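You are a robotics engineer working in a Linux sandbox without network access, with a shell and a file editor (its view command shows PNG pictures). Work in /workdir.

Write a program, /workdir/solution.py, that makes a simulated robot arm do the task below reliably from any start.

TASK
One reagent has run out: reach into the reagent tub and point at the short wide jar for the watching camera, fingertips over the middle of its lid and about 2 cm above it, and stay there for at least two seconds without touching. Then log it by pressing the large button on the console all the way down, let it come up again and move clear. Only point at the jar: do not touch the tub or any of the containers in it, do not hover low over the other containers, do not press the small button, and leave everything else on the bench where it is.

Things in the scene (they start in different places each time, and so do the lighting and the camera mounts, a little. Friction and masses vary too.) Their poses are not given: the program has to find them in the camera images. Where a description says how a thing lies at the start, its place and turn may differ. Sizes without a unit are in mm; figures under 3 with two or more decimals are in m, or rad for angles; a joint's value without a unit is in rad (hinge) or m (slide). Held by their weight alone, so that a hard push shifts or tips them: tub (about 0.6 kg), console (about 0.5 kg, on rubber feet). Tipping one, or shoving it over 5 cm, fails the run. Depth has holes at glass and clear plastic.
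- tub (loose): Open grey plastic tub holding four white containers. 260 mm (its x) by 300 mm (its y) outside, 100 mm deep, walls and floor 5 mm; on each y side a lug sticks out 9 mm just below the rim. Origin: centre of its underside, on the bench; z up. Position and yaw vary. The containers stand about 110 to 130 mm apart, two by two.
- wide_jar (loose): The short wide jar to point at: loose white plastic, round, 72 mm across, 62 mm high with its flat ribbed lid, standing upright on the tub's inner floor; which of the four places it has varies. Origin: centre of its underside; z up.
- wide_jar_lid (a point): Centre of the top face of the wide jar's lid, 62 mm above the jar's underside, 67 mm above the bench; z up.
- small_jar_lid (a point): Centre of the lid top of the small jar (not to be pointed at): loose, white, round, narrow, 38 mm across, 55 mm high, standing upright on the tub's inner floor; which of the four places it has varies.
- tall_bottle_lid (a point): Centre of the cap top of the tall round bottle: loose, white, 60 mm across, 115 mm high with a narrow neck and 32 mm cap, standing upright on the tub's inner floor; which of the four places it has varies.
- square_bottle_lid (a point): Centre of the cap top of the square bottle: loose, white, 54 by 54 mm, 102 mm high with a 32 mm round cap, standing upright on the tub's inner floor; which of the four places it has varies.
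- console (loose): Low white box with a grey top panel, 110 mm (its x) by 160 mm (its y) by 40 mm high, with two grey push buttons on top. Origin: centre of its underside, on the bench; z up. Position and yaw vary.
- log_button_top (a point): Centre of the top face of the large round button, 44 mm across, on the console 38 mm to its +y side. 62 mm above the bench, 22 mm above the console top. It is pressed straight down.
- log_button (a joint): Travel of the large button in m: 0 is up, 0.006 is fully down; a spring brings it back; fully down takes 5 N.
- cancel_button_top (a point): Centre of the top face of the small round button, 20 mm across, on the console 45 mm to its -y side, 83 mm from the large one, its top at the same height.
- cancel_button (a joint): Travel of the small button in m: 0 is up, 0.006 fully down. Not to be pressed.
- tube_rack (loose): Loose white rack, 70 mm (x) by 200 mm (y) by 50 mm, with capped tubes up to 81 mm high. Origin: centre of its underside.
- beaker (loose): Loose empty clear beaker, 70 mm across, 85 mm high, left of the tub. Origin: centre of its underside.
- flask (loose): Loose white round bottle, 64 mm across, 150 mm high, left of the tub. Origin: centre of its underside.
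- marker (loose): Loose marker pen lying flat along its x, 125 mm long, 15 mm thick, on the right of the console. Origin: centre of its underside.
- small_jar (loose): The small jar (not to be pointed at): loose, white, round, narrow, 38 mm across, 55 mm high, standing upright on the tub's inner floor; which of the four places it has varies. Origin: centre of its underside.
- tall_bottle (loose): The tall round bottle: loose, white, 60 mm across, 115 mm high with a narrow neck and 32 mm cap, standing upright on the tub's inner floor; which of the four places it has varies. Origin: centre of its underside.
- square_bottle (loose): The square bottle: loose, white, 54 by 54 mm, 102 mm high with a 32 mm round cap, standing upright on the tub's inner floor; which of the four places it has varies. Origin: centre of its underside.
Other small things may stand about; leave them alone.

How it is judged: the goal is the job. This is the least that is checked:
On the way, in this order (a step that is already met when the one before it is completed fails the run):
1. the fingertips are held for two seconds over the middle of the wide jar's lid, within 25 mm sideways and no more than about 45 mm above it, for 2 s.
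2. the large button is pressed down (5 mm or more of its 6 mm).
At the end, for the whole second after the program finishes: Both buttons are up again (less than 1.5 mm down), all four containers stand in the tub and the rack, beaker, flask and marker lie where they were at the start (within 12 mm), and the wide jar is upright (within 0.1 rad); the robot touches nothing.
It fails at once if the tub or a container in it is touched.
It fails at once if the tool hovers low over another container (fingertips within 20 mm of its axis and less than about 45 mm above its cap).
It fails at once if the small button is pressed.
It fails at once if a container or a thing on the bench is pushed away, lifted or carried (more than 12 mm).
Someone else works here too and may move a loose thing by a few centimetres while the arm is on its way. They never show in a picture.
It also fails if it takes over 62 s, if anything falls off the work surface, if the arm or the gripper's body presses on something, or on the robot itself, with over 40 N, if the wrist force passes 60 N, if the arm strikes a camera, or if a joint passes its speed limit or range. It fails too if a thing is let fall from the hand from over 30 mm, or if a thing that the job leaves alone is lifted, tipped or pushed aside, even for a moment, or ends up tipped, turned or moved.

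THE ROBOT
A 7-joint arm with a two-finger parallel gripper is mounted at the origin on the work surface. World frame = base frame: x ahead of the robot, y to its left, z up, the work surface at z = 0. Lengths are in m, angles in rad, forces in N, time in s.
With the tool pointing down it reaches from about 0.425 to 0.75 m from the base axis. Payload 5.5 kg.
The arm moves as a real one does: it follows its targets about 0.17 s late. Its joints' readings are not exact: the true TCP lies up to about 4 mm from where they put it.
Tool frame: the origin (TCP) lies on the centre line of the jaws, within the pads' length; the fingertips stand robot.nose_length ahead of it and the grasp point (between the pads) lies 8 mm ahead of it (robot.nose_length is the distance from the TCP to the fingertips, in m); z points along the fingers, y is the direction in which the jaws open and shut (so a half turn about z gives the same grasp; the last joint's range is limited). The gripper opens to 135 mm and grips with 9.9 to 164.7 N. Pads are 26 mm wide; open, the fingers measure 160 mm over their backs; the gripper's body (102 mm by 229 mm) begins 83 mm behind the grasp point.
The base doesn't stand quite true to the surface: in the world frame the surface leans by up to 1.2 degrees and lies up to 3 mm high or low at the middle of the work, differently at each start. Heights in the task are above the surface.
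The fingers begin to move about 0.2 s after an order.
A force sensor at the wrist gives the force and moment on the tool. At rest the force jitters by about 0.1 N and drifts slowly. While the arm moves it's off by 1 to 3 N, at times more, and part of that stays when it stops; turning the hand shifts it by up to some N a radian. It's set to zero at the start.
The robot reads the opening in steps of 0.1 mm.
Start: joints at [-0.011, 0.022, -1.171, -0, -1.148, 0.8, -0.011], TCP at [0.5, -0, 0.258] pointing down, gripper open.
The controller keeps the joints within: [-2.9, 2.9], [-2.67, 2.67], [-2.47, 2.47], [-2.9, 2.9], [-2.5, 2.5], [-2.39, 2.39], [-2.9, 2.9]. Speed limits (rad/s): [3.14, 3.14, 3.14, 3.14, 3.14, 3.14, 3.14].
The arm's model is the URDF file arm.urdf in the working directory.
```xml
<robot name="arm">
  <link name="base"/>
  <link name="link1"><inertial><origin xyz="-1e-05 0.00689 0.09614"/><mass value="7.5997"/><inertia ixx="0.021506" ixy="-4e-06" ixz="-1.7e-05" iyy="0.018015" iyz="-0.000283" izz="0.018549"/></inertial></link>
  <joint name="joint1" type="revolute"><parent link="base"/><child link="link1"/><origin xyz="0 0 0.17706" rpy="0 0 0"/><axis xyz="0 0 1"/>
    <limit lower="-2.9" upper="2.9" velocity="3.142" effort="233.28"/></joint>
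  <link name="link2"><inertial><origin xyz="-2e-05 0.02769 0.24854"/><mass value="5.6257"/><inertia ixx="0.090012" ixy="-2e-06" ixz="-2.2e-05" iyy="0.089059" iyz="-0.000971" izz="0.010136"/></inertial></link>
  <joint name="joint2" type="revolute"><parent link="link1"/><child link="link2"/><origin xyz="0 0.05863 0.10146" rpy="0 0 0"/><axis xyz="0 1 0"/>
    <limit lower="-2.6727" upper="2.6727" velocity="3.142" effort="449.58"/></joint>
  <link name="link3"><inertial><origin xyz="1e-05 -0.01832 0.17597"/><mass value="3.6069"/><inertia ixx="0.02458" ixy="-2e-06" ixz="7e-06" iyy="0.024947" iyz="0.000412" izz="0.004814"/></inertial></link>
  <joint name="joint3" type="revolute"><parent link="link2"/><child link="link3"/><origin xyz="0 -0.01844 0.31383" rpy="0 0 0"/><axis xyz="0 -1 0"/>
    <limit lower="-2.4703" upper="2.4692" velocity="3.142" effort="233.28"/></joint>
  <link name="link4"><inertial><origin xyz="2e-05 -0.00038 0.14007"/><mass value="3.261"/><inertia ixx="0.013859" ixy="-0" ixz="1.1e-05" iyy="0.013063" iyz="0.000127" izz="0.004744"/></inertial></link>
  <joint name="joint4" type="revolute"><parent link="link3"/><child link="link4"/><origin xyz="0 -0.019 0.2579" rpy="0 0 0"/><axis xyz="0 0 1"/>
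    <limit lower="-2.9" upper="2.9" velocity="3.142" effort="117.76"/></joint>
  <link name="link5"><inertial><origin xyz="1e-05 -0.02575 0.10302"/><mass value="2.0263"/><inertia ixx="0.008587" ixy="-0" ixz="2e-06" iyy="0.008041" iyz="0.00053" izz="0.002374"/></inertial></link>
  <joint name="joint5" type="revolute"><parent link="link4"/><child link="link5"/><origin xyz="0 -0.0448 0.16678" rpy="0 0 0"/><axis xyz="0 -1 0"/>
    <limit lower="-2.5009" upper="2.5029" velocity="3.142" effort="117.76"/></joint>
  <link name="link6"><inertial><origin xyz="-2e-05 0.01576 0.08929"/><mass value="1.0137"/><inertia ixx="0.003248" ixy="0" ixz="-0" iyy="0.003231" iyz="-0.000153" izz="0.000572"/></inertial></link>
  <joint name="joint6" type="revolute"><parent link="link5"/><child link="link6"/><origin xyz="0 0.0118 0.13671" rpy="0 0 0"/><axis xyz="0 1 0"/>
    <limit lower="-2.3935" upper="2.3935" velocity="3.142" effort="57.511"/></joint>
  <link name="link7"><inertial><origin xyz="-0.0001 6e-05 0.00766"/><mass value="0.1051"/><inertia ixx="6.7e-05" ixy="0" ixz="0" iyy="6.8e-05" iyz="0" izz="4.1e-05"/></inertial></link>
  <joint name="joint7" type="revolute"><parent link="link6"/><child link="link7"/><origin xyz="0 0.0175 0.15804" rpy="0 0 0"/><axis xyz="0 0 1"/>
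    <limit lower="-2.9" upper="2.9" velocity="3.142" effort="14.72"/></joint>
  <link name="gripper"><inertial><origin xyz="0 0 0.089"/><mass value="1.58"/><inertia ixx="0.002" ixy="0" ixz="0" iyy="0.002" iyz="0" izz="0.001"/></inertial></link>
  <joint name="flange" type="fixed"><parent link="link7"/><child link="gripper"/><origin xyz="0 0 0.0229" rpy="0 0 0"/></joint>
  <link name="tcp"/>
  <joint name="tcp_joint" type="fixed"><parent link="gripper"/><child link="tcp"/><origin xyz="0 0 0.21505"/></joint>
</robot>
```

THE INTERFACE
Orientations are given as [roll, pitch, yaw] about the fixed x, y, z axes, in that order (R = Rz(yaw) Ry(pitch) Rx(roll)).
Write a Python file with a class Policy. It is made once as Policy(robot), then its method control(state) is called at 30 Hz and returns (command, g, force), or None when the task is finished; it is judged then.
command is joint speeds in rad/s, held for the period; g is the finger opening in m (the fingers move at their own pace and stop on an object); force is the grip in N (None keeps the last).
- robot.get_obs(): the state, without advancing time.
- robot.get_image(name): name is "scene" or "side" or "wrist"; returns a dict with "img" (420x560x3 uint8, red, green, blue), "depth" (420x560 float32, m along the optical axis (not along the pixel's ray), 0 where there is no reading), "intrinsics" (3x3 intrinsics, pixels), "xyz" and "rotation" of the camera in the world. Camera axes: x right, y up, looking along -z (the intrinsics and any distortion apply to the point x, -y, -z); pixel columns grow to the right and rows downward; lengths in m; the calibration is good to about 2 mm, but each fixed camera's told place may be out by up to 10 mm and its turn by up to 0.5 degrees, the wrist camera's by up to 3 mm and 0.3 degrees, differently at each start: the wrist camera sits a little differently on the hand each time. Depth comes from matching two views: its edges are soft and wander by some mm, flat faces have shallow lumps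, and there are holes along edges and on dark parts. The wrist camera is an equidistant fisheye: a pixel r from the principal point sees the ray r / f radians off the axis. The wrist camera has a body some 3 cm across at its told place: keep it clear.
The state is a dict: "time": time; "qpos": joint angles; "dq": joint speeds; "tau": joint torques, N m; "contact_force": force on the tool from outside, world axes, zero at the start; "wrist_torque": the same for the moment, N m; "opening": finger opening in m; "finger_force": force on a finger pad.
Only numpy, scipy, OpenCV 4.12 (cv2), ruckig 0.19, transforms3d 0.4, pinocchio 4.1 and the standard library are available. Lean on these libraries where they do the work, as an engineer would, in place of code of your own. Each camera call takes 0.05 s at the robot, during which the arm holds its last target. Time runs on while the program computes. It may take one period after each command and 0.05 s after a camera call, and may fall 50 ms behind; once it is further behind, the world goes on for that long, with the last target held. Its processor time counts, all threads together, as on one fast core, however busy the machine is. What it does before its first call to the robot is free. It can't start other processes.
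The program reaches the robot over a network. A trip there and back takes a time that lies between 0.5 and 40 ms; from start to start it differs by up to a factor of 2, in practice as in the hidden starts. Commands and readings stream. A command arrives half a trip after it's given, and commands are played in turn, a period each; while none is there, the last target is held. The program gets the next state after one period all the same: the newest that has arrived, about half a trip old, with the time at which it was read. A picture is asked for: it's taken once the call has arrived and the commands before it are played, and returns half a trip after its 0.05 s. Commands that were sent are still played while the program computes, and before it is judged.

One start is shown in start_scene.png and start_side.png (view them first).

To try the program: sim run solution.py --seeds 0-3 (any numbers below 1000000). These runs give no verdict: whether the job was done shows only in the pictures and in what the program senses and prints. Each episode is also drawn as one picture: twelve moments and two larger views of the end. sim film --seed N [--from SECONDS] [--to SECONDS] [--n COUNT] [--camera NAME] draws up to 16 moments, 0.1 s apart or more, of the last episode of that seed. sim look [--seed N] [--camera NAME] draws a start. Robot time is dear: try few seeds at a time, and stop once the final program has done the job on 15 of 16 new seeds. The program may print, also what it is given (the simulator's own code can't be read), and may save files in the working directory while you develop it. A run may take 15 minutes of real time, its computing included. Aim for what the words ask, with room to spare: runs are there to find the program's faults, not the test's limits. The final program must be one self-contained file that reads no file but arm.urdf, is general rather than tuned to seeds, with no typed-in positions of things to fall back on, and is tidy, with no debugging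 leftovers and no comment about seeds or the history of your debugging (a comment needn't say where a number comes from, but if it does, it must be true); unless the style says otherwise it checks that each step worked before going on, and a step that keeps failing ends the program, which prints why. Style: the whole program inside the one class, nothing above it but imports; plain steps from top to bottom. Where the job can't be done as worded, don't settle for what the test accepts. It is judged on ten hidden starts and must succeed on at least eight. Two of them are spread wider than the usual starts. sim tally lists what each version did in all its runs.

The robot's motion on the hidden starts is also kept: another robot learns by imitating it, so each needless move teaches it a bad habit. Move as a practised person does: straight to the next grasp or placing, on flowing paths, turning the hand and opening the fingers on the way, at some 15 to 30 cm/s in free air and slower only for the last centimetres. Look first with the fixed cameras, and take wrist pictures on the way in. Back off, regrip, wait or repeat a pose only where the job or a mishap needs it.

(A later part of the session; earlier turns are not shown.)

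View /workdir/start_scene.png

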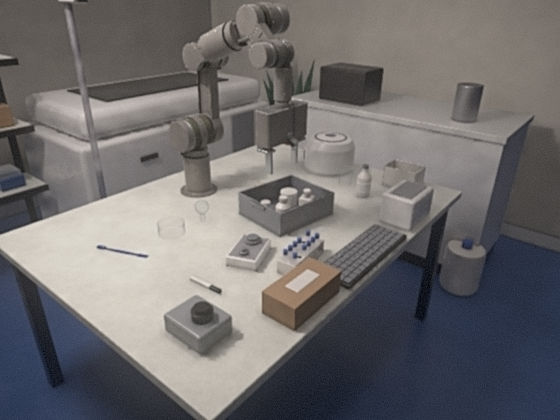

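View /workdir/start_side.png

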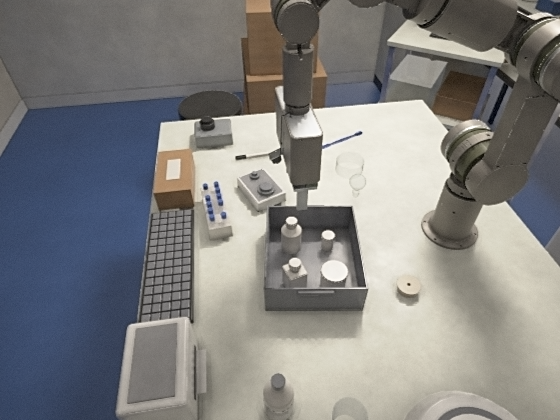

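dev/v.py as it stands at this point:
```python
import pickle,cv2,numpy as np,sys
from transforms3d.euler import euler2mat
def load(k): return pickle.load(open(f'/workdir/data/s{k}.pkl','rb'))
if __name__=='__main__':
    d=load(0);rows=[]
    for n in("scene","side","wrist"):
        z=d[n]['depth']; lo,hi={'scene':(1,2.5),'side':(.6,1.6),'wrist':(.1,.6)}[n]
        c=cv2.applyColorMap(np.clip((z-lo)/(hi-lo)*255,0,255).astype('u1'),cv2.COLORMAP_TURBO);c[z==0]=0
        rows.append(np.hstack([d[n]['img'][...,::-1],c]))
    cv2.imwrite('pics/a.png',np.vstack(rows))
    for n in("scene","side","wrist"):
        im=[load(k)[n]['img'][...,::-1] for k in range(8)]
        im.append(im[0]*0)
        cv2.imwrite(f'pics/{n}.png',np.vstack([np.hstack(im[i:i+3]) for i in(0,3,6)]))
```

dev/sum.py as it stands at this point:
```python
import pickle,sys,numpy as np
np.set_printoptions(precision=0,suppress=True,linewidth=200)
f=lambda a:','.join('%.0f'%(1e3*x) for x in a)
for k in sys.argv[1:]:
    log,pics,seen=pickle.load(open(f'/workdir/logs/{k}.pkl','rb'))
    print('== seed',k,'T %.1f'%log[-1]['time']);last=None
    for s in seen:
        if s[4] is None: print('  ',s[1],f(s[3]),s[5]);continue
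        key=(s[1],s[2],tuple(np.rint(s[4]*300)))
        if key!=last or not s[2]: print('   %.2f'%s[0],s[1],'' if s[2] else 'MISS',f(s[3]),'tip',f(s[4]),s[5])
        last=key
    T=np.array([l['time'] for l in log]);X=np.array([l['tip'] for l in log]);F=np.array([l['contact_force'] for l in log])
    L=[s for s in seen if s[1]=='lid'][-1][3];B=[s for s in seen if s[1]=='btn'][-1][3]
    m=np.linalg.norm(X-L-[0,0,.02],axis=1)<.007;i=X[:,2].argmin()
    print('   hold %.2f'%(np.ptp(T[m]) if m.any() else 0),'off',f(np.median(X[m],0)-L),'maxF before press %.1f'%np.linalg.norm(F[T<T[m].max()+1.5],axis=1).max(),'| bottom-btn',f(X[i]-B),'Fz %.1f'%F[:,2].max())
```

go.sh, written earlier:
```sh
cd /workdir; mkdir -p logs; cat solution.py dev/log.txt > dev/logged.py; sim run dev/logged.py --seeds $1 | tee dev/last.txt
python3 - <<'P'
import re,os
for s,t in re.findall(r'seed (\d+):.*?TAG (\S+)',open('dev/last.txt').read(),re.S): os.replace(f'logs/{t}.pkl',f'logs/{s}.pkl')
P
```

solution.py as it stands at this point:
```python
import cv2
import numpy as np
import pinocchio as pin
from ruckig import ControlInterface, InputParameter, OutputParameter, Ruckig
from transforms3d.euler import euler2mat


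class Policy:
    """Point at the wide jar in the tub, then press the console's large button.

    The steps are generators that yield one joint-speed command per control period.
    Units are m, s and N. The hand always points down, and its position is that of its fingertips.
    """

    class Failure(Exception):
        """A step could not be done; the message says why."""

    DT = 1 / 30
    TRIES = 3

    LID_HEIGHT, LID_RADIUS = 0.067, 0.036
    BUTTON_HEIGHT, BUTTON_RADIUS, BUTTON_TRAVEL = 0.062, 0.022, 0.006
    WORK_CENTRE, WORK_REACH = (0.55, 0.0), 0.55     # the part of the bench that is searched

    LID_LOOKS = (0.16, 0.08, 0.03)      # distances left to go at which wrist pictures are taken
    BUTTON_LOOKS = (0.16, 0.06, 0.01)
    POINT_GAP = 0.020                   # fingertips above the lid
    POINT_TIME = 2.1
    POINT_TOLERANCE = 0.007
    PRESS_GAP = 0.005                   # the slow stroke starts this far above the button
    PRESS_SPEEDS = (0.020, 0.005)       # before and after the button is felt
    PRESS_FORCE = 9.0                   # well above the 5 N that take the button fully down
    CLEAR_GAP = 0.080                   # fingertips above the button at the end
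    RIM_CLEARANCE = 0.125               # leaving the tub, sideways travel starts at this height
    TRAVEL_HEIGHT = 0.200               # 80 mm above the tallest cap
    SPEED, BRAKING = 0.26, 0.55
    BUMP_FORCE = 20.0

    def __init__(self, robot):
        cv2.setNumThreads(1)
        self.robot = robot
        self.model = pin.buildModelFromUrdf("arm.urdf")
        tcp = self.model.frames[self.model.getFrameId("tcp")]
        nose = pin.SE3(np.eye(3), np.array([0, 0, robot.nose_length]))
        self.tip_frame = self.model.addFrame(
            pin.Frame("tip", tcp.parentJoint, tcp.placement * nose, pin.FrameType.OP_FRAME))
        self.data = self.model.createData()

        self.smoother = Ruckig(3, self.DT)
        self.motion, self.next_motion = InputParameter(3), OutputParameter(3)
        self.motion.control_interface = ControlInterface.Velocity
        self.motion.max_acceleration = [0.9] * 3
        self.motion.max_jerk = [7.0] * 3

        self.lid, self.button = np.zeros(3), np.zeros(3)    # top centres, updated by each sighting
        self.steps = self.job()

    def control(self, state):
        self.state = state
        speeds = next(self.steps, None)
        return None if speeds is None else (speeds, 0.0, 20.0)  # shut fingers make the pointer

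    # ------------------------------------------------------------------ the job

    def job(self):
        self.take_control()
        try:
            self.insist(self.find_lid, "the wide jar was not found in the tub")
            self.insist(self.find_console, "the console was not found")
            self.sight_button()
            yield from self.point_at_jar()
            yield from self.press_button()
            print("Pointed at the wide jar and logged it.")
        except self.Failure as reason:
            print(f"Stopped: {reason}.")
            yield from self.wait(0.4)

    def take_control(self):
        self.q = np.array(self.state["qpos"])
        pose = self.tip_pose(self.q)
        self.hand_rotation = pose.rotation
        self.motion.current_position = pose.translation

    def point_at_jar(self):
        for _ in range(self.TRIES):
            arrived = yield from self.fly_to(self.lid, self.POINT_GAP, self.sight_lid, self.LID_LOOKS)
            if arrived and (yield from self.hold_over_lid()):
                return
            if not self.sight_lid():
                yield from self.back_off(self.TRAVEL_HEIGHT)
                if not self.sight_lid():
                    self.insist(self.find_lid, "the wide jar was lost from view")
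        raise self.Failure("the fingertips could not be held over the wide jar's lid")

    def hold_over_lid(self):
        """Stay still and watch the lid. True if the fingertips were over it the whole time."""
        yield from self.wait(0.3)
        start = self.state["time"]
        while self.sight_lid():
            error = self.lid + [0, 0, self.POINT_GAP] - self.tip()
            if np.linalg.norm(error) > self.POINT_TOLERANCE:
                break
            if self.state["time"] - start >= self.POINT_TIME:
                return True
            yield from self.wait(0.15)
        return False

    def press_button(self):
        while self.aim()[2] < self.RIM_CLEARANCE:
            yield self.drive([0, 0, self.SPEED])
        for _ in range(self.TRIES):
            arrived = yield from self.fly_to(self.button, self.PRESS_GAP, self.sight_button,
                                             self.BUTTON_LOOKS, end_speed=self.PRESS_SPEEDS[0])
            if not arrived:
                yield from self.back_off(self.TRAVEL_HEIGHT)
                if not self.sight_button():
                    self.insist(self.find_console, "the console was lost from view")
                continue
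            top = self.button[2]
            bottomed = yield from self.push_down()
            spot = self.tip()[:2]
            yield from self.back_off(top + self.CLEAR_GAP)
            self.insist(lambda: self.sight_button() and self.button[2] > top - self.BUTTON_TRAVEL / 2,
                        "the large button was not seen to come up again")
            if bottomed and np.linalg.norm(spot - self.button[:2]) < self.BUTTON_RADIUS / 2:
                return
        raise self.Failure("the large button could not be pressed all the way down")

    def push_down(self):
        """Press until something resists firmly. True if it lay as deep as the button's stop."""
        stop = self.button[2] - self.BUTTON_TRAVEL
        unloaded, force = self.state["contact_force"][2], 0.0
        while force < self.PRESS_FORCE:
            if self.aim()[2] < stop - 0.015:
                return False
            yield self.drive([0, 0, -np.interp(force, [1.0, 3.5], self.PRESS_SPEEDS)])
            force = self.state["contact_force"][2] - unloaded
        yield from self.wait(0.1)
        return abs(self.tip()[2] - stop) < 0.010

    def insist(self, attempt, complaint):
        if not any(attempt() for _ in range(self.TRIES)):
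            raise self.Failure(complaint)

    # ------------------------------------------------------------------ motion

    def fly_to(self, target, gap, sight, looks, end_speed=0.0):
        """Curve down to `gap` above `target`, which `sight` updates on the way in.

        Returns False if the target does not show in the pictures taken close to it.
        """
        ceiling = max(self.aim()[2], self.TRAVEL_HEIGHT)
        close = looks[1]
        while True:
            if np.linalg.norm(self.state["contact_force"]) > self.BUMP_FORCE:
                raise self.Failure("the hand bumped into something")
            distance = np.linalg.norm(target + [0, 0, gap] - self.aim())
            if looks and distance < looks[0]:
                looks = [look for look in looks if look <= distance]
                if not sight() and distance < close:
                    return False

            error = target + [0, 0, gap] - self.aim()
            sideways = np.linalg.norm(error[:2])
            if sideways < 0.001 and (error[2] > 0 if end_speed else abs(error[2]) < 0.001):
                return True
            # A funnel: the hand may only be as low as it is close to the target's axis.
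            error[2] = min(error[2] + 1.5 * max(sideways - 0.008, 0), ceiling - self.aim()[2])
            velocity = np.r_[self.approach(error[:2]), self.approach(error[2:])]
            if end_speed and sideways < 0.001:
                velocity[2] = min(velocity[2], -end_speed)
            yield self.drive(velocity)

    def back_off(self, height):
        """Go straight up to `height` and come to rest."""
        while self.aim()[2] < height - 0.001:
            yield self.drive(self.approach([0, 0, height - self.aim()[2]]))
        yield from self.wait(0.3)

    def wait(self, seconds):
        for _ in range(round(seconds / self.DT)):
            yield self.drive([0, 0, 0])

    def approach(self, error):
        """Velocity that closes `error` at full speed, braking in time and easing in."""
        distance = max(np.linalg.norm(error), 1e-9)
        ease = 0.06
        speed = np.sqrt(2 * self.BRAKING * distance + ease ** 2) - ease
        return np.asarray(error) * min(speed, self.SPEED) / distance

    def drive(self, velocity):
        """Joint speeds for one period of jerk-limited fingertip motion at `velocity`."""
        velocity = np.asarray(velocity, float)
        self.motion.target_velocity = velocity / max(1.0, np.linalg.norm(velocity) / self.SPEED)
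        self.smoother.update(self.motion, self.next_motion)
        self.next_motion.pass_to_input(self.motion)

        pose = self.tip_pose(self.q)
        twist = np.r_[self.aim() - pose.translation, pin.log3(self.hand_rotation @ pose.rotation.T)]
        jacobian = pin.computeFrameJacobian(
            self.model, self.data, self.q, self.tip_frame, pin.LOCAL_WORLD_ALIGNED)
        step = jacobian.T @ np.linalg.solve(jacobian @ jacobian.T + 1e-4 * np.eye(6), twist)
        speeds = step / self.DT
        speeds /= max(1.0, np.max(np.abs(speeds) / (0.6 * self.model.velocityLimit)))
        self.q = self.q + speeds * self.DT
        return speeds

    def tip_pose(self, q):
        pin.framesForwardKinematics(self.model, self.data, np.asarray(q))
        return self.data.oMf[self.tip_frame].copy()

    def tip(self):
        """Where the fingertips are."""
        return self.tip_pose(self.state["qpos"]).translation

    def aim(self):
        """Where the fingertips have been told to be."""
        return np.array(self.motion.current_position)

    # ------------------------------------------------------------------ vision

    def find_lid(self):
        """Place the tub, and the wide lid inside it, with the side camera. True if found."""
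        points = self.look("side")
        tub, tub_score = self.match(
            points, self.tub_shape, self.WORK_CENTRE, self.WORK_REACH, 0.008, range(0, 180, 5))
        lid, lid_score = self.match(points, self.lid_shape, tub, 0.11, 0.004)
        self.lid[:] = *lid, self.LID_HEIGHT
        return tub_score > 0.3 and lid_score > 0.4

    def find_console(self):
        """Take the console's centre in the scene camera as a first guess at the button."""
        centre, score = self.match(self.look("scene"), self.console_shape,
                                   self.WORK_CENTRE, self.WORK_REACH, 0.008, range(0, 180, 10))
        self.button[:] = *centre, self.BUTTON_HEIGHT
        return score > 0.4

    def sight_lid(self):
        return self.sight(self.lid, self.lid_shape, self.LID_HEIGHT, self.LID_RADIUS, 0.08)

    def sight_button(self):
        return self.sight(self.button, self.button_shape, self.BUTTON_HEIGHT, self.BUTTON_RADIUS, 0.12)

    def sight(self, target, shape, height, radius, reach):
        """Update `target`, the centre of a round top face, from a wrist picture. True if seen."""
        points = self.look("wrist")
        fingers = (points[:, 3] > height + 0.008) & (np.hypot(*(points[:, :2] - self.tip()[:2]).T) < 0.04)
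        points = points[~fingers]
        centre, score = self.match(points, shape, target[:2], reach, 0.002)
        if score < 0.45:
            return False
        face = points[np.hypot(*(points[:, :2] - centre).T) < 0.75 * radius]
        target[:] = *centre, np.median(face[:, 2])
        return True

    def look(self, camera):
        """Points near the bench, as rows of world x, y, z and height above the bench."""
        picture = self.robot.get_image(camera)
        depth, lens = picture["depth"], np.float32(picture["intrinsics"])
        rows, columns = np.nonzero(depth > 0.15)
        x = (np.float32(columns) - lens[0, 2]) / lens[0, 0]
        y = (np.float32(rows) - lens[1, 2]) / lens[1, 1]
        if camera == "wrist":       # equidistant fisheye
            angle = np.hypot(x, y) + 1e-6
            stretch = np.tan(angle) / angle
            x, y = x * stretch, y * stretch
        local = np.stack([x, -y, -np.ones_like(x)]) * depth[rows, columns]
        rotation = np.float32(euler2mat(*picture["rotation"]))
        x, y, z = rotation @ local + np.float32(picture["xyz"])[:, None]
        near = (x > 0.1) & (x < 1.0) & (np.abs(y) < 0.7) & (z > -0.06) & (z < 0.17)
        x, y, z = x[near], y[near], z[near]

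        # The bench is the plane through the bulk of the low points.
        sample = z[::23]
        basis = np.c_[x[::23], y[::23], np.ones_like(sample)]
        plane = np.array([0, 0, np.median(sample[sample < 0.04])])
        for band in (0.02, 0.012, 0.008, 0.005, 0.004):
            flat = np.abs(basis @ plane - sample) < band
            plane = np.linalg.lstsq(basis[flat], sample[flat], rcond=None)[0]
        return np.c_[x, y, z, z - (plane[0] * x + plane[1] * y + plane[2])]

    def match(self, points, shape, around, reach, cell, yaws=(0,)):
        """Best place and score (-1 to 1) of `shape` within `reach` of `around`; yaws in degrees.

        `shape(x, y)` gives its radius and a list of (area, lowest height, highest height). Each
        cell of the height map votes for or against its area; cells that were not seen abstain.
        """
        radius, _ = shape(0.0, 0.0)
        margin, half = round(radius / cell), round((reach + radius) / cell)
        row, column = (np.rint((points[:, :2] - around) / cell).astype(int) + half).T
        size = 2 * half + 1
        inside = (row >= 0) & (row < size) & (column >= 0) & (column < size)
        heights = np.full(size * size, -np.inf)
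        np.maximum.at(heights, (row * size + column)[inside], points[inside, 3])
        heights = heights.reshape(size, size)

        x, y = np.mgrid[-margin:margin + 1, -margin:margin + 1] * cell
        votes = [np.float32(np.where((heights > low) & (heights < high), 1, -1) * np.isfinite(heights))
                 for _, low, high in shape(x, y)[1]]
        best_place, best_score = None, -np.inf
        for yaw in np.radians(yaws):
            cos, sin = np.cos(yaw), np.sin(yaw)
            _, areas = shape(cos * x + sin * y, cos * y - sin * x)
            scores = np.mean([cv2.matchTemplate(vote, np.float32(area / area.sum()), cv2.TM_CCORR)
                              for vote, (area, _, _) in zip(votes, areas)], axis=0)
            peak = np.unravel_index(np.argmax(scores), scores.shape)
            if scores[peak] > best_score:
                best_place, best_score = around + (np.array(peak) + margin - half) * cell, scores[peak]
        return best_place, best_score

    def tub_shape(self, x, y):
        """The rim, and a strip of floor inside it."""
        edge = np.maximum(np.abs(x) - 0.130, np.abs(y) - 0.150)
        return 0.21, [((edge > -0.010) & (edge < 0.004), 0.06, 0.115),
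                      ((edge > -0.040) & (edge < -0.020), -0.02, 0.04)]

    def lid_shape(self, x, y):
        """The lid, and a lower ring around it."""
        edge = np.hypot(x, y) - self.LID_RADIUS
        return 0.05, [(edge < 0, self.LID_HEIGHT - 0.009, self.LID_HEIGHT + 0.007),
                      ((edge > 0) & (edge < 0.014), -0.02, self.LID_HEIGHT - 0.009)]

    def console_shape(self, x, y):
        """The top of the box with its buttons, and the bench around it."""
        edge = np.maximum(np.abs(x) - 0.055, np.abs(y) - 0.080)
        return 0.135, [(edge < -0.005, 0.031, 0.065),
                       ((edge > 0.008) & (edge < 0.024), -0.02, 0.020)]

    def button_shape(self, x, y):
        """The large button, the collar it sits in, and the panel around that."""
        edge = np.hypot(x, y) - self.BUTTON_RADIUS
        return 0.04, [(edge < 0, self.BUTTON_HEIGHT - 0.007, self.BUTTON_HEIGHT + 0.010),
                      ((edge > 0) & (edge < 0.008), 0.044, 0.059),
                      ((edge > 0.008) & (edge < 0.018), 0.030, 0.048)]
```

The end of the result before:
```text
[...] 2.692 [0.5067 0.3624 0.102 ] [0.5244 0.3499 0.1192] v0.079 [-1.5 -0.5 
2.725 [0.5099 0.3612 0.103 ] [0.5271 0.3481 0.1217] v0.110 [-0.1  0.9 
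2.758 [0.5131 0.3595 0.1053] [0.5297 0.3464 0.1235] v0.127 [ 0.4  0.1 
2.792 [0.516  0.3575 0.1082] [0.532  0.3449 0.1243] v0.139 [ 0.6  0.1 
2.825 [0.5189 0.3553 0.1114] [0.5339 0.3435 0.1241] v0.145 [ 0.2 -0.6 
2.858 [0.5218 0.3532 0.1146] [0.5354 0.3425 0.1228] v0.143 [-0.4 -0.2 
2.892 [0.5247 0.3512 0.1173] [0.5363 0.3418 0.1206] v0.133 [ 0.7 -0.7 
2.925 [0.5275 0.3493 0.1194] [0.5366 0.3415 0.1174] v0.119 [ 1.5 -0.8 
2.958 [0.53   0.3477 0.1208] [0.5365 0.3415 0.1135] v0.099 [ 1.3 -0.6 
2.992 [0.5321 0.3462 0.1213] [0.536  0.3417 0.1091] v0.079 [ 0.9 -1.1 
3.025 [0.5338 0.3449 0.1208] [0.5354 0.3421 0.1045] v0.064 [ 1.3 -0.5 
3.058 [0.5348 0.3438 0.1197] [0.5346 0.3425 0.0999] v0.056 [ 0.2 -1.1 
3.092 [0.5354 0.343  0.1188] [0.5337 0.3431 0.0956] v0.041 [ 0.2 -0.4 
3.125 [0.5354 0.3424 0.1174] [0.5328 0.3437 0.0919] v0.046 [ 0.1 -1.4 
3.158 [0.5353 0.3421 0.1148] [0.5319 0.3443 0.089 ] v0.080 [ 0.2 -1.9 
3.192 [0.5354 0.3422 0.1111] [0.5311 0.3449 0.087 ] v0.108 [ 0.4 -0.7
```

```bash
cd /workdir; python3 - <<'E'
s=open('solution.py').read()
def rep(a,b):
    global s
    assert s.count(a)==1,a
    s=s.replace(a,b)
rep("""            if not self.sight_lid():
                yield from self.back_off(self.TRAVEL_HEIGHT)
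                if not self.sight_lid():
                    self.insist(self.find_lid, "the wide jar was lost from view")
""","""            yield from self.look_again(self.sight_lid, self.find_lid, "the wide jar was lost from view")
""")
a=s.index("    def press_button");b=s.index("    def push_down")
s=s[:a]+'''    def leave_tub(self):
        while self.aim()[2] < self.RIM_CLEARANCE:
            yield self.drive([0, 0, self.SPEED])

    def press_button(self):
        for _ in range(self.TRIES):
            arrived = yield from self.fly_to(self.button, self.PRESS_GAP, self.sight_button,
                                             self.BUTTON_LOOKS, end_speed=self.PRESS_SPEEDS[0])
            top = self.button[2]
            bottomed = arrived and (yield from self.push_down())
            spot = self.tip()[:2]
            yield from self.back_off(top + self.CLEAR_GAP)
            yield from self.look_again(self.sight_button, self.find_console, "the console was lost from view")
            if bottomed and np.linalg.norm(spot - self.button[:2]) < self.BUTTON_RADIUS / 2:
                break
        else:
            raise self.Failure("the large button could not be pressed all the way down")
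        if self.button[2] < top - self.BUTTON_TRAVEL / 2:
            raise self.Failure("the large button did not come up again")

'''+s[b:]
rep("""            yield from self.press_button()
""","""            yield from self.leave_tub()
            yield from self.press_button()
""")
rep("""    def insist(self""",'''    def look_again(self, sight, find, complaint):
        """Look from here; failing that, from higher up; failing that, with a fixed camera."""
        if not sight():
            yield from self.back_off(self.TRAVEL_HEIGHT)
            if not sight():
                self.insist(find, complaint)

    def insist(self''')
rep("""            # A funnel: the hand may only be as low as it is close to the target's axis.
            error[2] = min(error[2] + 1.5 * max(sideways - 0.008, 0), ceiling - self.aim()[2])
""","""            # A funnel: the further the fingers are from the target's axis, the higher they stay.
            spread = sideways + self.state["opening"] / 2
            error[2] = min(error[2] + 1.5 * max(spread - 0.008, 0), ceiling - self.aim()[2])
""")
rep("ease = 0.06","ease = 0.08");rep("[7.0]","[12.0]");rep("[0.9] * 3","[1.0] * 3")
open('solution.py','w').write(s)
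E
cat > dev/k.py <<'E'
import sys;sys.path.insert(0,'.')
from v import *
from solution import Policy
class R: nose_length=.019
st=dict(load(0)['state'],opening=0.001)
for d in(.01,.02,.036,.06,.1,.3):
    p=Policy(R);p.state=st;p.take_control();x0=p.aim();X=[p.aim() for _ in p.fly_to(x0+[0,d,-.17],.02,lambda:1,(.1,.05))];n=len(X);X+=[p.aim() for _ in p.wait(.3)]
    X=np.array(X)-x0;print(d,n/30,'overshoot',round(X[:,1].max()-d,4),round(X[:,2].min()+.15,4))
E
python3 dev/k.py
cat >> dev/log.txt <<E
_P2=Policy
class Policy(_P2):
    nb=0;shift=np.zeros(2)
    def look(s,c):
        P=super().look(c);P[(P[:,2]<s.tip()[2]-.005),:2]+=s.shift;return P
    def sight_lid(s): s.shift=np.zeros(2);return super().sight_lid()
    def sight_button(s): s.nb+=1;s.shift=np.array([.038,0.005])*(s.nb<=4);return super().sight_button()
E
bash dev/go.sh 7-7 | grep -v -e TAG -e printed; python3 dev/sum.py 7; cp dev/log0.txt dev/log.txt
```

```text
0.01 1.2333333333333334 overshoot 0.0 0.0007
0.02 1.2333333333333334 overshoot 0.0 0.0007
0.036 1.2333333333333334 overshoot 0.0 0.0007
0.06 1.2666666666666666 overshoot -0.0 0.0007
0.1 1.4333333333333333 overshoot -0.0 0.0006
0.3 2.2 overshoot -0.0 0.0007
seed 7: ran (15.14 s)
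  peaks (forces smoothed over 0.04 s; joint_speed as a share of its limit): {'wrist_N': 33.91, 'joint_speed': 0.17}
    Pointed at the wide jar and logged it.
seed 7 drawn, picture: /workdir/pics/film_16_7.png
1 run
== seed 7 T 13.8
   tub_shape 534,208 0.62
   lid_shape 466,176 0.72
   console_shape 542,-320 0.74
   0.00 btn  570,-286,58 tip 500,0,238 0.74
   0.82 lid  466,168,68 tip 485,84,241 0.81
   1.28 lid  464,168,69 tip 468,155,204 0.79
   1.60 lid  464,168,69 tip 464,166,144 0.69
   2.45 lid  462,168,69 tip 465,168,91 0.59
   6.75 btn  572,-286,57 tip 544,-164,200 0.87
   7.27 btn  572,-286,57 tip 568,-261,157 0.92
   7.72 btn  572,-284,57 tip 572,-284,86 0.86
   10.34 btn  534,-290,57 tip 573,-284,137 0.93
   10.72 btn  534,-290,57 tip 568,-283,137 0.92
   11.17 btn  532,-292,58 tip 539,-287,90 0.62
   13.79 btn  534,-292,57 tip 532,-292,137 0.72
   hold 2.87 off 3,-0,21 maxF before press 3.0 | bottom-btn 38,7,-9 Fz 33.5
```

```bash
cd /workdir; cat > dev/clr.py <<'E'
import sys,pickle,numpy as np,cv2;sys.path.insert(0,'.')
from solution import Policy
from scipy.spatial import cKDTree
class R:
    nose_length=.019
    def get_image(s,n): return s.p
r=R();p=Policy(r);ims=[]
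for k in sys.argv[1:]:
    log,pics,seen=pickle.load(open(f'logs/{k}.pkl','rb'));W=[q for q in pics if q[0]=='wrist'];S=[s for s in seen if s[4] is not None]
    T=np.array([l['time'] for l in log]);X=np.array([l['tip'] for l in log]);F=np.array([l['contact_force'] for l in log])
    li=[i for i,s in enumerate(S) if s[1]=='lid'];L=S[li[-1]][3];B=S[-1][3]
    m=np.linalg.norm(X-L-[0,0,.02],axis=1)<.007;i=X[:,2].argmin()
    r.p=pics[0][2];P=p.look('side');l0=seen[1][3];P=P[(P[:,3]>.05)&(P[:,3]<.125)&(np.hypot(*(P[:,:2]-l0).T)<.25)&(np.hypot(*(P[:,:2]-l0).T)>.048)]
    t=cKDTree(P[:,:3]);P=P[t.query_ball_point(P[:,:3],.006,return_length=True)>6]
    P[:,:2]+=L[:2]-l0;P[:,2]=P[:,3]+L[2]-.067;sel=T<T[m].max()+1.5
    D=P[None,:,:3]-X[sel][:,None];d=np.linalg.norm(np.stack([np.maximum(abs(D[...,0])-.013,0),np.maximum(abs(D[...,1])-.013,0),np.minimum(D[...,2],0)]),axis=0).min()
    fz=F[:,2]-np.median(F[(X[:,2]<B[2]+.02)&(X[:,2]>B[2]+.005)&(T<T[i])&(T>T[m].max()+1),2]);c=(T<T[i])&(T>T[i]-1.5)&(fz<.9)
    print(k,'T%.1f'%T[-1],'lid',(L*1e3).round(),'moved %.0f/%.0f'%(1e3*np.linalg.norm(L[:2]-l0),1e3*np.linalg.norm(B[:2]-S[0][3][:2])),'hold %.2f'%np.ptp(T[m]),'off',((np.median(X[m],0)-L)*1e3).round(),'clear %.0f'%(d*1e3),'Ftub %.1f'%np.linalg.norm(F[sel],axis=1).max(),'press',((X[i]-B)*1e3).round(),'stroke %.1f'%(1e3*(X[c][-1,2]-X[i,2])),'Fz %.0f'%F[:,2].max(),'minscore',min(s[5] for s in seen),'miss',sum(not s[2] for s in S))
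    ims.append(np.hstack([W[li[-1]][2]['img'][60:320,140:420,::-1],W[-1][2]['img'][60:320,180:390,::-1]]))
while len(ims)%4: ims.append(ims[0]*0)
cv2.imwrite('pics/a.png',np.vstack([np.hstack(ims[i:i+4]) for i in range(0,len(ims),4)]))
E
bash dev/go.sh 100-107 | grep -v -e TAG -e printed -e drawn; python3 dev/clr.py $(seq 100 107)
```

View /workdir/pics/a.png

```text
seed 100: ran (12.47 s, 0.06 s of it while the program computed)
  peaks (forces smoothed over 0.04 s; joint_speed as a share of its limit): {'wrist_N': 13.83, 'joint_speed': 0.17}
    Pointed at the wide jar and logged it.
seed 101: ran (12.37 s)
  peaks (forces smoothed over 0.04 s; joint_speed as a share of its limit): {'wrist_N': 15.4, 'joint_speed': 0.17}
    Pointed at the wide jar and logged it.
seed 102: ran (12.11 s)
  peaks (forces smoothed over 0.04 s; joint_speed as a share of its limit): {'wrist_N': 15.87, 'joint_speed': 0.17}
    Pointed at the wide jar and logged it.
seed 103: ran (12.92 s)
  peaks (forces smoothed over 0.04 s; joint_speed as a share of its limit): {'wrist_N': 14.67, 'joint_speed': 0.16}
    Pointed at the wide jar and logged it.
seed 104: ran (12.03 s)
  peaks (forces smoothed over 0.04 s; joint_speed as a share of its limit): {'wrist_N': 14.71, 'joint_speed': 0.16}
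    Pointed at the wide jar and logged it.
seed 105: ran (11.52 s)
  peaks (forces smoothed over 0.04 s; joint_speed as a share of its limit): {'wrist_N': 16.82, 'joint_speed': 0.15}
    Pointed at the wide jar and logged it.
seed 106: ran (11.99 s)
  peaks (forces smoothed over 0.04 s; joint_speed as a share of its limit): {'wrist_N': 15.94, 'joint_speed': 0.16}
    Pointed at the wide jar and logged it.
seed 107: ran (11.18 s)
  peaks (forces smoothed over 0.04 s; joint_speed as a share of its limit): {'wrist_N': 15.62, 'joint_speed': 0.18}
    Pointed at the wide jar and logged it.
8 run
100 T11.1 lid [470. 248.  65.] moved 6/6 hold 2.93 off [ 1. -0. 21.] clear 50 Ftub 3.0 press [-1.  2. -6.] stroke 6.3 Fz 14 minscore 0.54 miss 0
101 T11.0 lid [482. 230.  62.] moved 10/6 hold 2.93 off [ 3. -0. 21.] clear 60 Ftub 3.5 press [-1.  2. -7.] stroke 6.6 Fz 15 minscore 0.61 miss 0
102 T10.8 lid [522. 258.  65.] moved 13/6 hold 2.79 off [ 3. -0. 21.] clear 54 Ftub 3.2 press [-1. -0. -3.] stroke 6.9 Fz 16 minscore 0.57 miss 0
103 T11.6 lid [574. 284.  64.] moved 9/6 hold 2.92 off [ 1. -0. 22.] clear 59 Ftub 3.4 press [ 1. -0. -7.] stroke 6.3 Fz 14 minscore 0.6 miss 0
104 T10.7 lid [514. 166.  68.] moved 4/4 hold 2.84 off [ 1. -0. 21.] clear 60 Ftub 2.6 press [-1.  0. -7.] stroke 6.6 Fz 15 minscore 0.59 miss 0
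105 T10.2 lid [574. 158.  69.] moved 14/2 hold 2.93 off [ 3. -0. 21.] clear 60 Ftub 3.2 press [ 1.  0. -7.] stroke 6.4 Fz 17 minscore 0.58 miss 0
106 T10.6 lid [612. 166.  70.] moved 3/6 hold 2.93 off [ 3. -0. 21.] clear 53 Ftub 3.0 press [ 1.  2. -7.] stroke 7.0 Fz 16 minscore 0.57 miss 0
107 T9.8 lid [460. 182.  63.] moved 3/3 hold 2.83 off [ 1. -0. 21.] clear 61 Ftub 3.1 press [ 1. -0. -4.] stroke 6.4 Fz 15 minscore 0.57 miss 0
```

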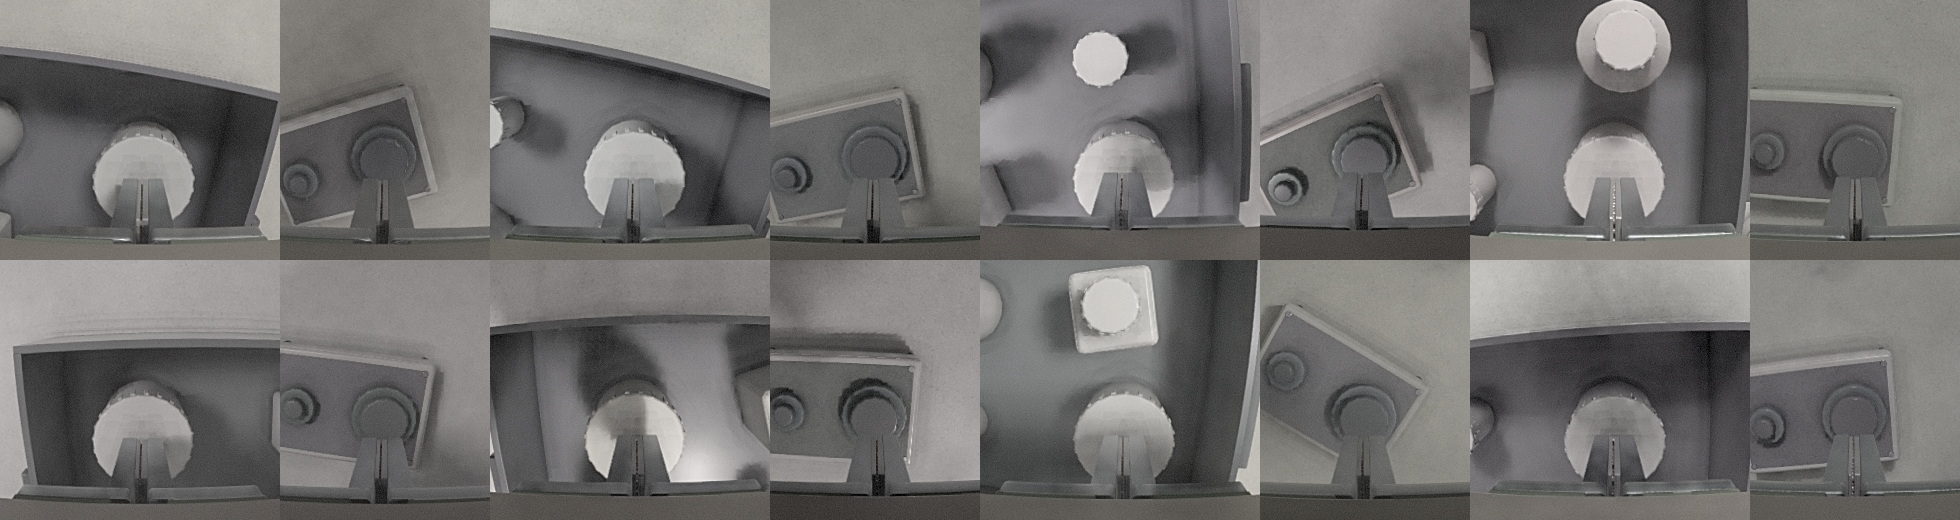

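```bash
cd /workdir; sed -n 1,200p solution.py; awk 'length>110' solution.py; bash dev/go.sh 108-111 | grep -v -e TAG -e printed -e drawn; python3 dev/clr.py $(seq 108 111); sim run solution.py --seeds 112-115
```

```text
import cv2
import numpy as np
import pinocchio as pin
from ruckig import ControlInterface, InputParameter, OutputParameter, Ruckig
from transforms3d.euler import euler2mat


class Policy:
    """Point at the wide jar in the tub, then press the console's large button.

    The steps are generators that yield one joint-speed command per control period.
    Units are m, s and N. The hand always points down, and its position is that of its fingertips.
    """

    class Failure(Exception):
        """A step could not be done; the message says why."""

    DT = 1 / 30
    TRIES = 3

    LID_HEIGHT, LID_RADIUS = 0.067, 0.036
    BUTTON_HEIGHT, BUTTON_RADIUS, BUTTON_TRAVEL = 0.062, 0.022, 0.006
    WORK_CENTRE, WORK_REACH = (0.55, 0.0), 0.55     # the part of the bench that is searched

    LID_LOOKS = (0.16, 0.08, 0.03)      # distances left to go at which wrist pictures are taken
    BUTTON_LOOKS = (0.16, 0.06, 0.01)
    POINT_GAP = 0.020                   # fingertips above the lid
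    POINT_TIME = 2.1
    POINT_TOLERANCE = 0.007
    PRESS_GAP = 0.005                   # the slow stroke starts this far above the button
    PRESS_SPEEDS = (0.020, 0.005)       # before and after the button is felt
    PRESS_FORCE = 9.0                   # well above the 5 N that take the button fully down
    CLEAR_GAP = 0.080                   # fingertips above the button at the end
    RIM_CLEARANCE = 0.125               # leaving the tub, sideways travel starts at this height
    TRAVEL_HEIGHT = 0.200               # 80 mm above the tallest cap
    SPEED, BRAKING = 0.26, 0.55
    BUMP_FORCE = 20.0

    def __init__(self, robot):
        cv2.setNumThreads(1)
        self.robot = robot
        self.model = pin.buildModelFromUrdf("arm.urdf")
        tcp = self.model.frames[self.model.getFrameId("tcp")]
        nose = pin.SE3(np.eye(3), np.array([0, 0, robot.nose_length]))
        self.tip_frame = self.model.addFrame(
            pin.Frame("tip", tcp.parentJoint, tcp.placement * nose, pin.FrameType.OP_FRAME))
        self.data = self.model.createData()

        self.smoother = Ruckig(3, self.DT)
        self.motion, self.next_motion = InputParameter(3), OutputParameter(3)
        self.motion.control_interface = ControlInterface.Velocity
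        self.motion.max_acceleration = [1.0] * 3
        self.motion.max_jerk = [12.0] * 3

        self.lid, self.button = np.zeros(3), np.zeros(3)    # top centres, updated by each sighting
        self.steps = self.job()

    def control(self, state):
        self.state = state
        speeds = next(self.steps, None)
        return None if speeds is None else (speeds, 0.0, 20.0)  # shut fingers make the pointer

    # ------------------------------------------------------------------ the job

    def job(self):
        self.take_control()
        try:
            self.insist(self.find_lid, "the wide jar was not found in the tub")
            self.insist(self.find_console, "the console was not found")
            self.sight_button()
            yield from self.point_at_jar()
            yield from self.leave_tub()
            yield from self.press_button()
            print("Pointed at the wide jar and logged it.")
        except self.Failure as reason:
            print(f"Stopped: {reason}.")
            yield from self.wait(0.4)

    def take_control(self):
        self.q = np.array(self.state["qpos"])
        pose = self.tip_pose(self.q)
        self.hand_rotation = pose.rotation
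        self.motion.current_position = pose.translation

    def point_at_jar(self):
        for _ in range(self.TRIES):
            arrived = yield from self.fly_to(self.lid, self.POINT_GAP, self.sight_lid, self.LID_LOOKS)
            if arrived and (yield from self.hold_over_lid()):
                return
            yield from self.look_again(self.sight_lid, self.find_lid, "the wide jar was lost from view")
        raise self.Failure("the fingertips could not be held over the wide jar's lid")

    def hold_over_lid(self):
        """Stay still and watch the lid. True if the fingertips were over it the whole time."""
        yield from self.wait(0.3)
        start = self.state["time"]
        while self.sight_lid():
            error = self.lid + [0, 0, self.POINT_GAP] - self.tip()
            if np.linalg.norm(error) > self.POINT_TOLERANCE:
                break
            if self.state["time"] - start >= self.POINT_TIME:
                return True
            yield from self.wait(0.15)
        return False

    def leave_tub(self):
        while self.aim()[2] < self.RIM_CLEARANCE:
            yield self.drive([0, 0, self.SPEED])

    def press_button(self):
        for _ in range(self.TRIES):
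            arrived = yield from self.fly_to(self.button, self.PRESS_GAP, self.sight_button,
                                             self.BUTTON_LOOKS, end_speed=self.PRESS_SPEEDS[0])
            top = self.button[2]
            bottomed = arrived and (yield from self.push_down())
            spot = self.tip()[:2]
            yield from self.back_off(top + self.CLEAR_GAP)
            yield from self.look_again(self.sight_button, self.find_console, "the console was lost from view")
            if bottomed and np.linalg.norm(spot - self.button[:2]) < self.BUTTON_RADIUS / 2:
                break
        else:
            raise self.Failure("the large button could not be pressed all the way down")
        if self.button[2] < top - self.BUTTON_TRAVEL / 2:
            raise self.Failure("the large button did not come up again")

    def push_down(self):
        """Press until something resists firmly. True if it lay as deep as the button's stop."""
        stop = self.button[2] - self.BUTTON_TRAVEL
        unloaded, force = self.state["contact_force"][2], 0.0
        while force < self.PRESS_FORCE:
            if self.aim()[2] < stop - 0.015:
                return False
            yield self.drive([0, 0, -np.interp(force, [1.0, 3.5], self.PRESS_SPEEDS)])
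            force = self.state["contact_force"][2] - unloaded
        yield from self.wait(0.1)
        return abs(self.tip()[2] - stop) < 0.010

    def look_again(self, sight, find, complaint):
        """Look from here; failing that, from higher up; failing that, with a fixed camera."""
        if not sight():
            yield from self.back_off(self.TRAVEL_HEIGHT)
            if not sight():
                self.insist(find, complaint)

    def insist(self, attempt, complaint):
        if not any(attempt() for _ in range(self.TRIES)):
            raise self.Failure(complaint)

    # ------------------------------------------------------------------ motion

    def fly_to(self, target, gap, sight, looks, end_speed=0.0):
        """Curve down to `gap` above `target`, which `sight` updates on the way in.

        Returns False if the target does not show in the pictures taken close to it.
        """
        ceiling = max(self.aim()[2], self.TRAVEL_HEIGHT)
        close = looks[1]
        while True:
            if np.linalg.norm(self.state["contact_force"]) > self.BUMP_FORCE:
                raise self.Failure("the hand bumped into something")
            distance = np.linalg.norm(target + [0, 0, gap] - self.aim())
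            if looks and distance < looks[0]:
                looks = [look for look in looks if look <= distance]
                if not sight() and distance < close:
                    return False

            error = target + [0, 0, gap] - self.aim()
            sideways = np.linalg.norm(error[:2])
            if sideways < 0.001 and (error[2] > 0 if end_speed else abs(error[2]) < 0.001):
                return True
            # A funnel: the further the fingers are from the target's axis, the higher they stay.
            spread = sideways + self.state["opening"] / 2
            error[2] = min(error[2] + 1.5 * max(spread - 0.008, 0), ceiling - self.aim()[2])
            velocity = np.r_[self.approach(error[:2]), self.approach(error[2:])]
            if end_speed and sideways < 0.001:
                velocity[2] = min(velocity[2], -end_speed)
            yield self.drive(velocity)

    def back_off(self, height):
        """Go straight up to `height` and come to rest."""
        while self.aim()[2] < height - 0.001:
            yield self.drive(self.approach([0, 0, height - self.aim()[2]]))
        yield from self.wait(0.3)

    def wait(self, seconds):
        for _ in range(round(seconds / self.DT)):
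            yield self.drive([0, 0, 0])

    def approach(self, error):
        """Velocity that closes `error` at full speed, braking in time and easing in."""
        distance = max(np.linalg.norm(error), 1e-9)
        ease = 0.08
        speed = np.sqrt(2 * self.BRAKING * distance + ease ** 2) - ease
        return np.asarray(error) * min(speed, self.SPEED) / distance

    def drive(self, velocity):
        """Joint speeds for one period of jerk-limited fingertip motion at `velocity`."""
        velocity = np.asarray(velocity, float)
        self.motion.target_velocity = velocity / max(1.0, np.linalg.norm(velocity) / self.SPEED)
        self.smoother.update(self.motion, self.next_motion)
seed 108: ran (10.93 s, 0.08 s of it while the program computed)
  peaks (forces smoothed over 0.04 s; joint_speed as a share of its limit): {'wrist_N': 15.59, 'joint_speed': 0.19}
    Pointed at the wide jar and logged it.
seed 109: ran (12.72 s)
  peaks (forces smoothed over 0.04 s; joint_speed as a share of its limit): {'wrist_N': 14.04, 'joint_speed': 0.16}
    Pointed at the wide jar and logged it.
seed 110: ran (11.05 s)
  peaks (forces smoothed over 0.04 s; joint_speed as a share of its limit): {'wrist_N': 14.37, 'joint_speed': 0.17}
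    Pointed at the wide jar and logged it.
seed 111: ran (10.93 s)
  peaks (forces smoothed over 0.04 s; joint_speed as a share of its limit): {'wrist_N': 14.23, 'joint_speed': 0.14}
    Pointed at the wide jar and logged it.
4 run
108 T9.5 lid [612.  26.  70.] moved 6/6 hold 2.82 off [ 0. -0. 22.] clear 70 Ftub 3.0 press [-1.  2. -6.] stroke 6.4 Fz 15 minscore 0.58 miss 0
109 T11.4 lid [500. 294.  62.] moved 6/6 hold 2.92 off [ 3. -0. 21.] clear 62 Ftub 2.8 press [-1. -0. -6.] stroke 6.5 Fz 14 minscore 0.58 miss 0
110 T9.7 lid [444. 148.  66.] moved 8/4 hold 2.82 off [ 1. -0. 21.] clear 52 Ftub 2.9 press [-1.  2. -6.] stroke 6.8 Fz 14 minscore 0.59 miss 0
111 T9.6 lid [532. -12.  68.] moved 13/3 hold 2.89 off [ 3.  0. 21.] clear 58 Ftub 3.3 press [-0.  0. -7.] stroke 6.8 Fz 14 minscore 0.51 miss 0
seed 112: ran (10.89 s)
  peaks (forces smoothed over 0.04 s; joint_speed as a share of its limit): {'wrist_N': 16.41, 'joint_speed': 0.16}
  printed:
    Pointed at the wide jar and logged it.
seed 113: ran (10.88 s)
  peaks (forces smoothed over 0.04 s; joint_speed as a share of its limit): {'wrist_N': 15.44, 'joint_speed': 0.15}
  printed:
    Pointed at the wide jar and logged it.
seed 114: ran (10.98 s)
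  peaks (forces smoothed over 0.04 s; joint_speed as a share of its limit): {'wrist_N': 16.2, 'joint_speed': 0.16}
  printed:
    Pointed at the wide jar and logged it.
seed 115: ran (10.3 s)
  peaks (forces smoothed over 0.04 s; joint_speed as a share of its limit): {'wrist_N': 17.28, 'joint_speed': 0.15}
  printed:
    Pointed at the wide jar and logged it.
seed 112 drawn, picture: /workdir/pics/film_32_112.png
seed 113 drawn, picture: /workdir/pics/film_32_113.png
seed 114 drawn, picture: /workdir/pics/film_32_114.png
seed 115 drawn, picture: /workdir/pics/film_32_115.png
4 run
```

```bash
cd /workdir; for s in 112 113 114 115; do sim film --seed $s --from 3 --to 3.2 --n 1 --camera wrist; done; sim film --seed 115 --from 3 --to 3.2 --n 1 --camera side;  sim film --seed 115 --from 3 --to 3.2 --n 1 --camera scene; sim tally; ls -t pics | head -7
```

View /workdir/pics/film_32_115.png

```text
picture: /workdir/pics/part_0_112.png
picture: /workdir/pics/part_1_113.png
picture: /workdir/pics/part_2_114.png
picture: /workdir/pics/part_3_115.png
picture: /workdir/pics/part_4_115.png
picture: /workdir/pics/part_5_115.png
version 1, dev/cap.py: 8 runs, on seeds 0-7; peak wrist force 0 N, highest fall 0 mm, largest shift of a thing to be left alone 0 mm
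version 2, dev/logged.py: 1 runs, on seeds 0; peak wrist force 18 N, highest fall 0 mm, largest shift of a thing to be left alone 0 mm
version 3, dev/logged.py: 4 runs, on seeds 1-4; peak wrist force 16 N, highest fall 0 mm, largest shift of a thing to be left alone 0 mm
version 4, dev/logged.py: 1 runs, on seeds 5; peak wrist force 15 N, highest fall 0 mm, largest shift of a thing to be left alone 0 mm
version 5, dev/logged.py: 1 runs, on seeds 6; peak wrist force 14 N, highest fall 0 mm, largest shift of a thing to be left alone 0 mm
version 6, dev/logged.py: 1 runs, on seeds 7; peak wrist force 34 N, highest fall 0 mm, largest shift of a thing to be left alone 0 mm
version 7, dev/logged.py: 12 runs, on seeds 100-111; peak wrist force 17 N, highest fall 0 mm, largest shift of a thing to be left alone 0 mm
version 8, solution.py as it stands: 4 runs, on seeds 112-115; peak wrist force 17 N, highest fall 0 mm, largest shift of a thing to be left alone 0 mm
part_5_115.png
part_4_115.png
part_3_115.png
part_2_114.png
part_1_113.png
part_0_112.png
film_32_115.png
```

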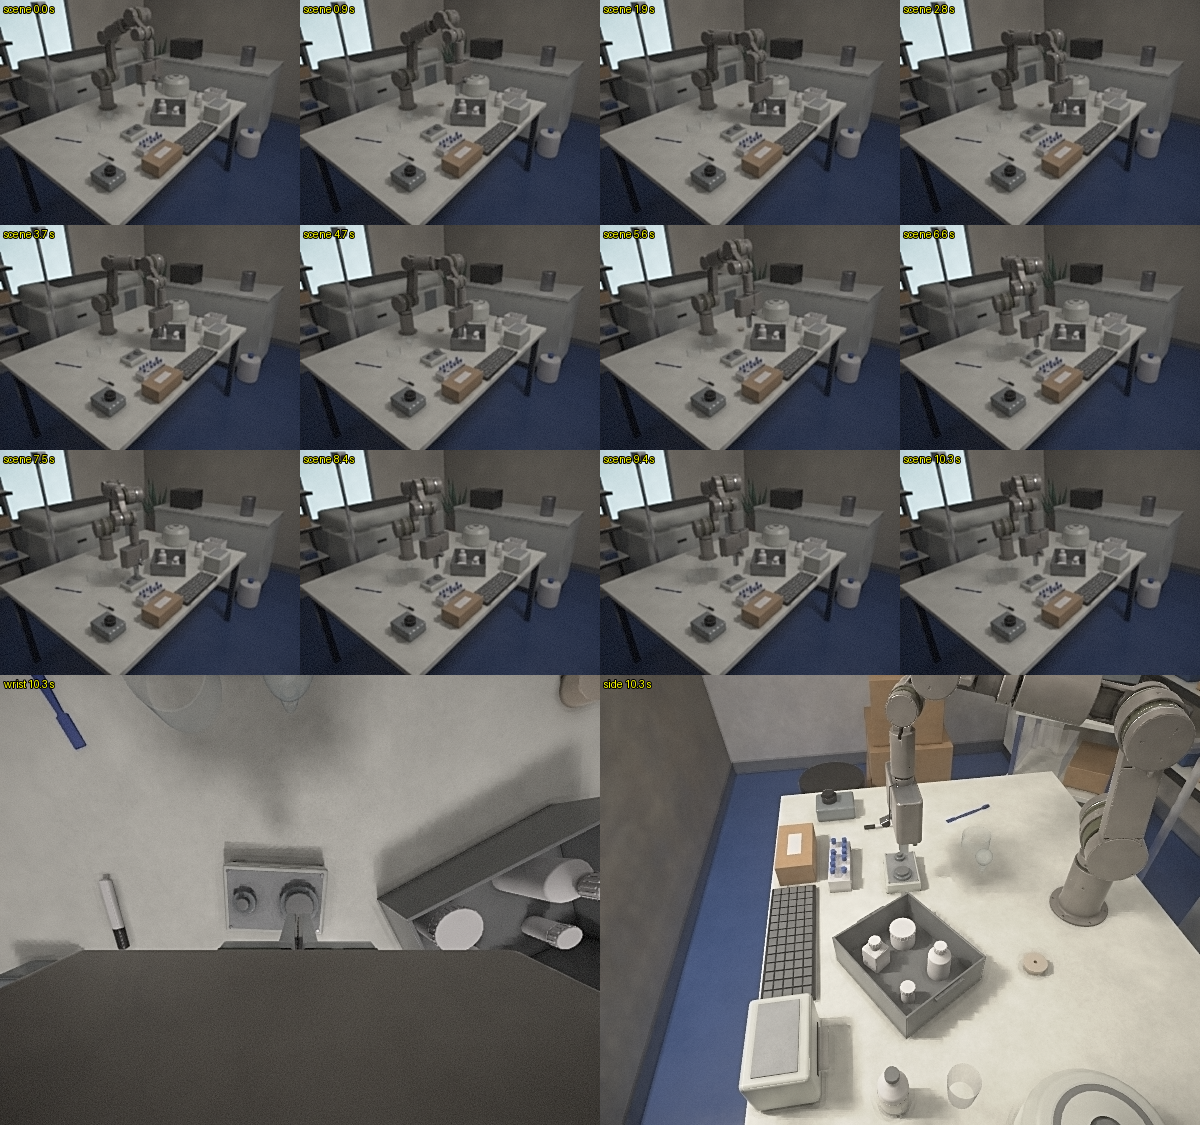

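```bash
cd /workdir; python3 -c "
import cv2,glob,numpy as np
I=[cv2.imread(f) for f in sorted(glob.glob('pics/part_*'))];print([i.shape for i in I])
I=[cv2.resize(i,(600,int(600*i.shape[0]/i.shape[1]))) for i in I]
cv2.imwrite('pics/a.png',np.vstack([np.hstack(I[:3]),np.hstack(I[3:])]))"
```

View /workdir/pics/a.png

```text
[(450, 1200, 3), (450, 1200, 3), (450, 1200, 3), (450, 1200, 3), (450, 1200, 3), (450, 1200, 3)]
```

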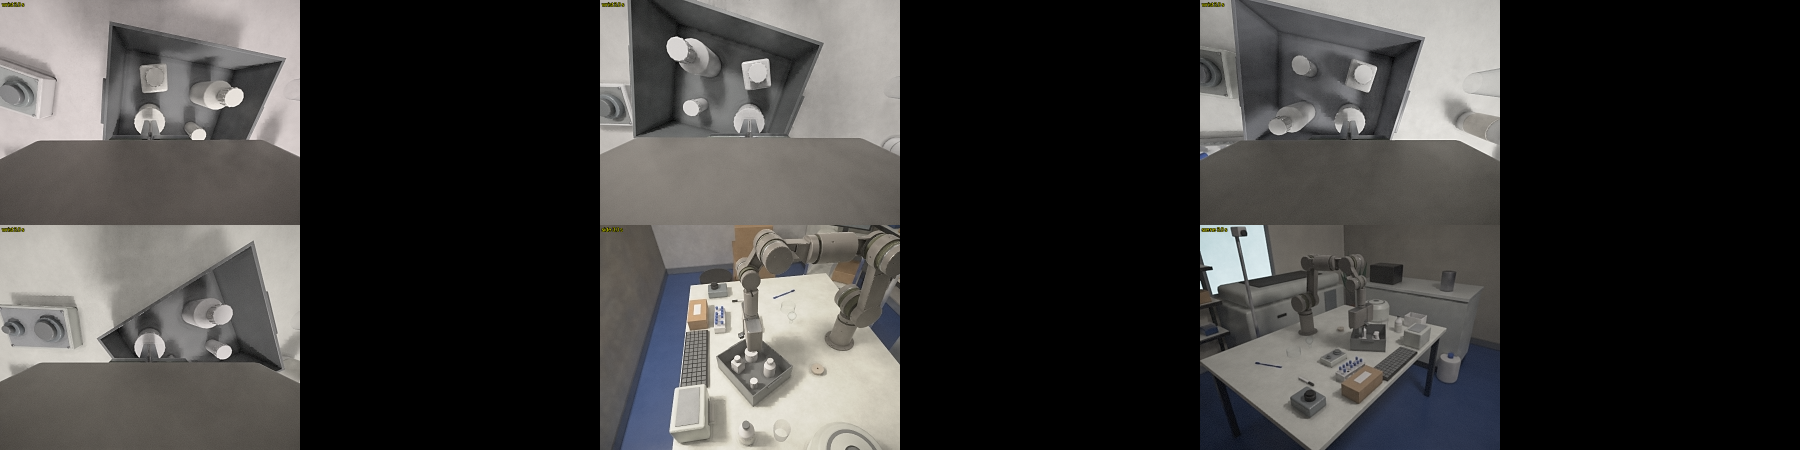

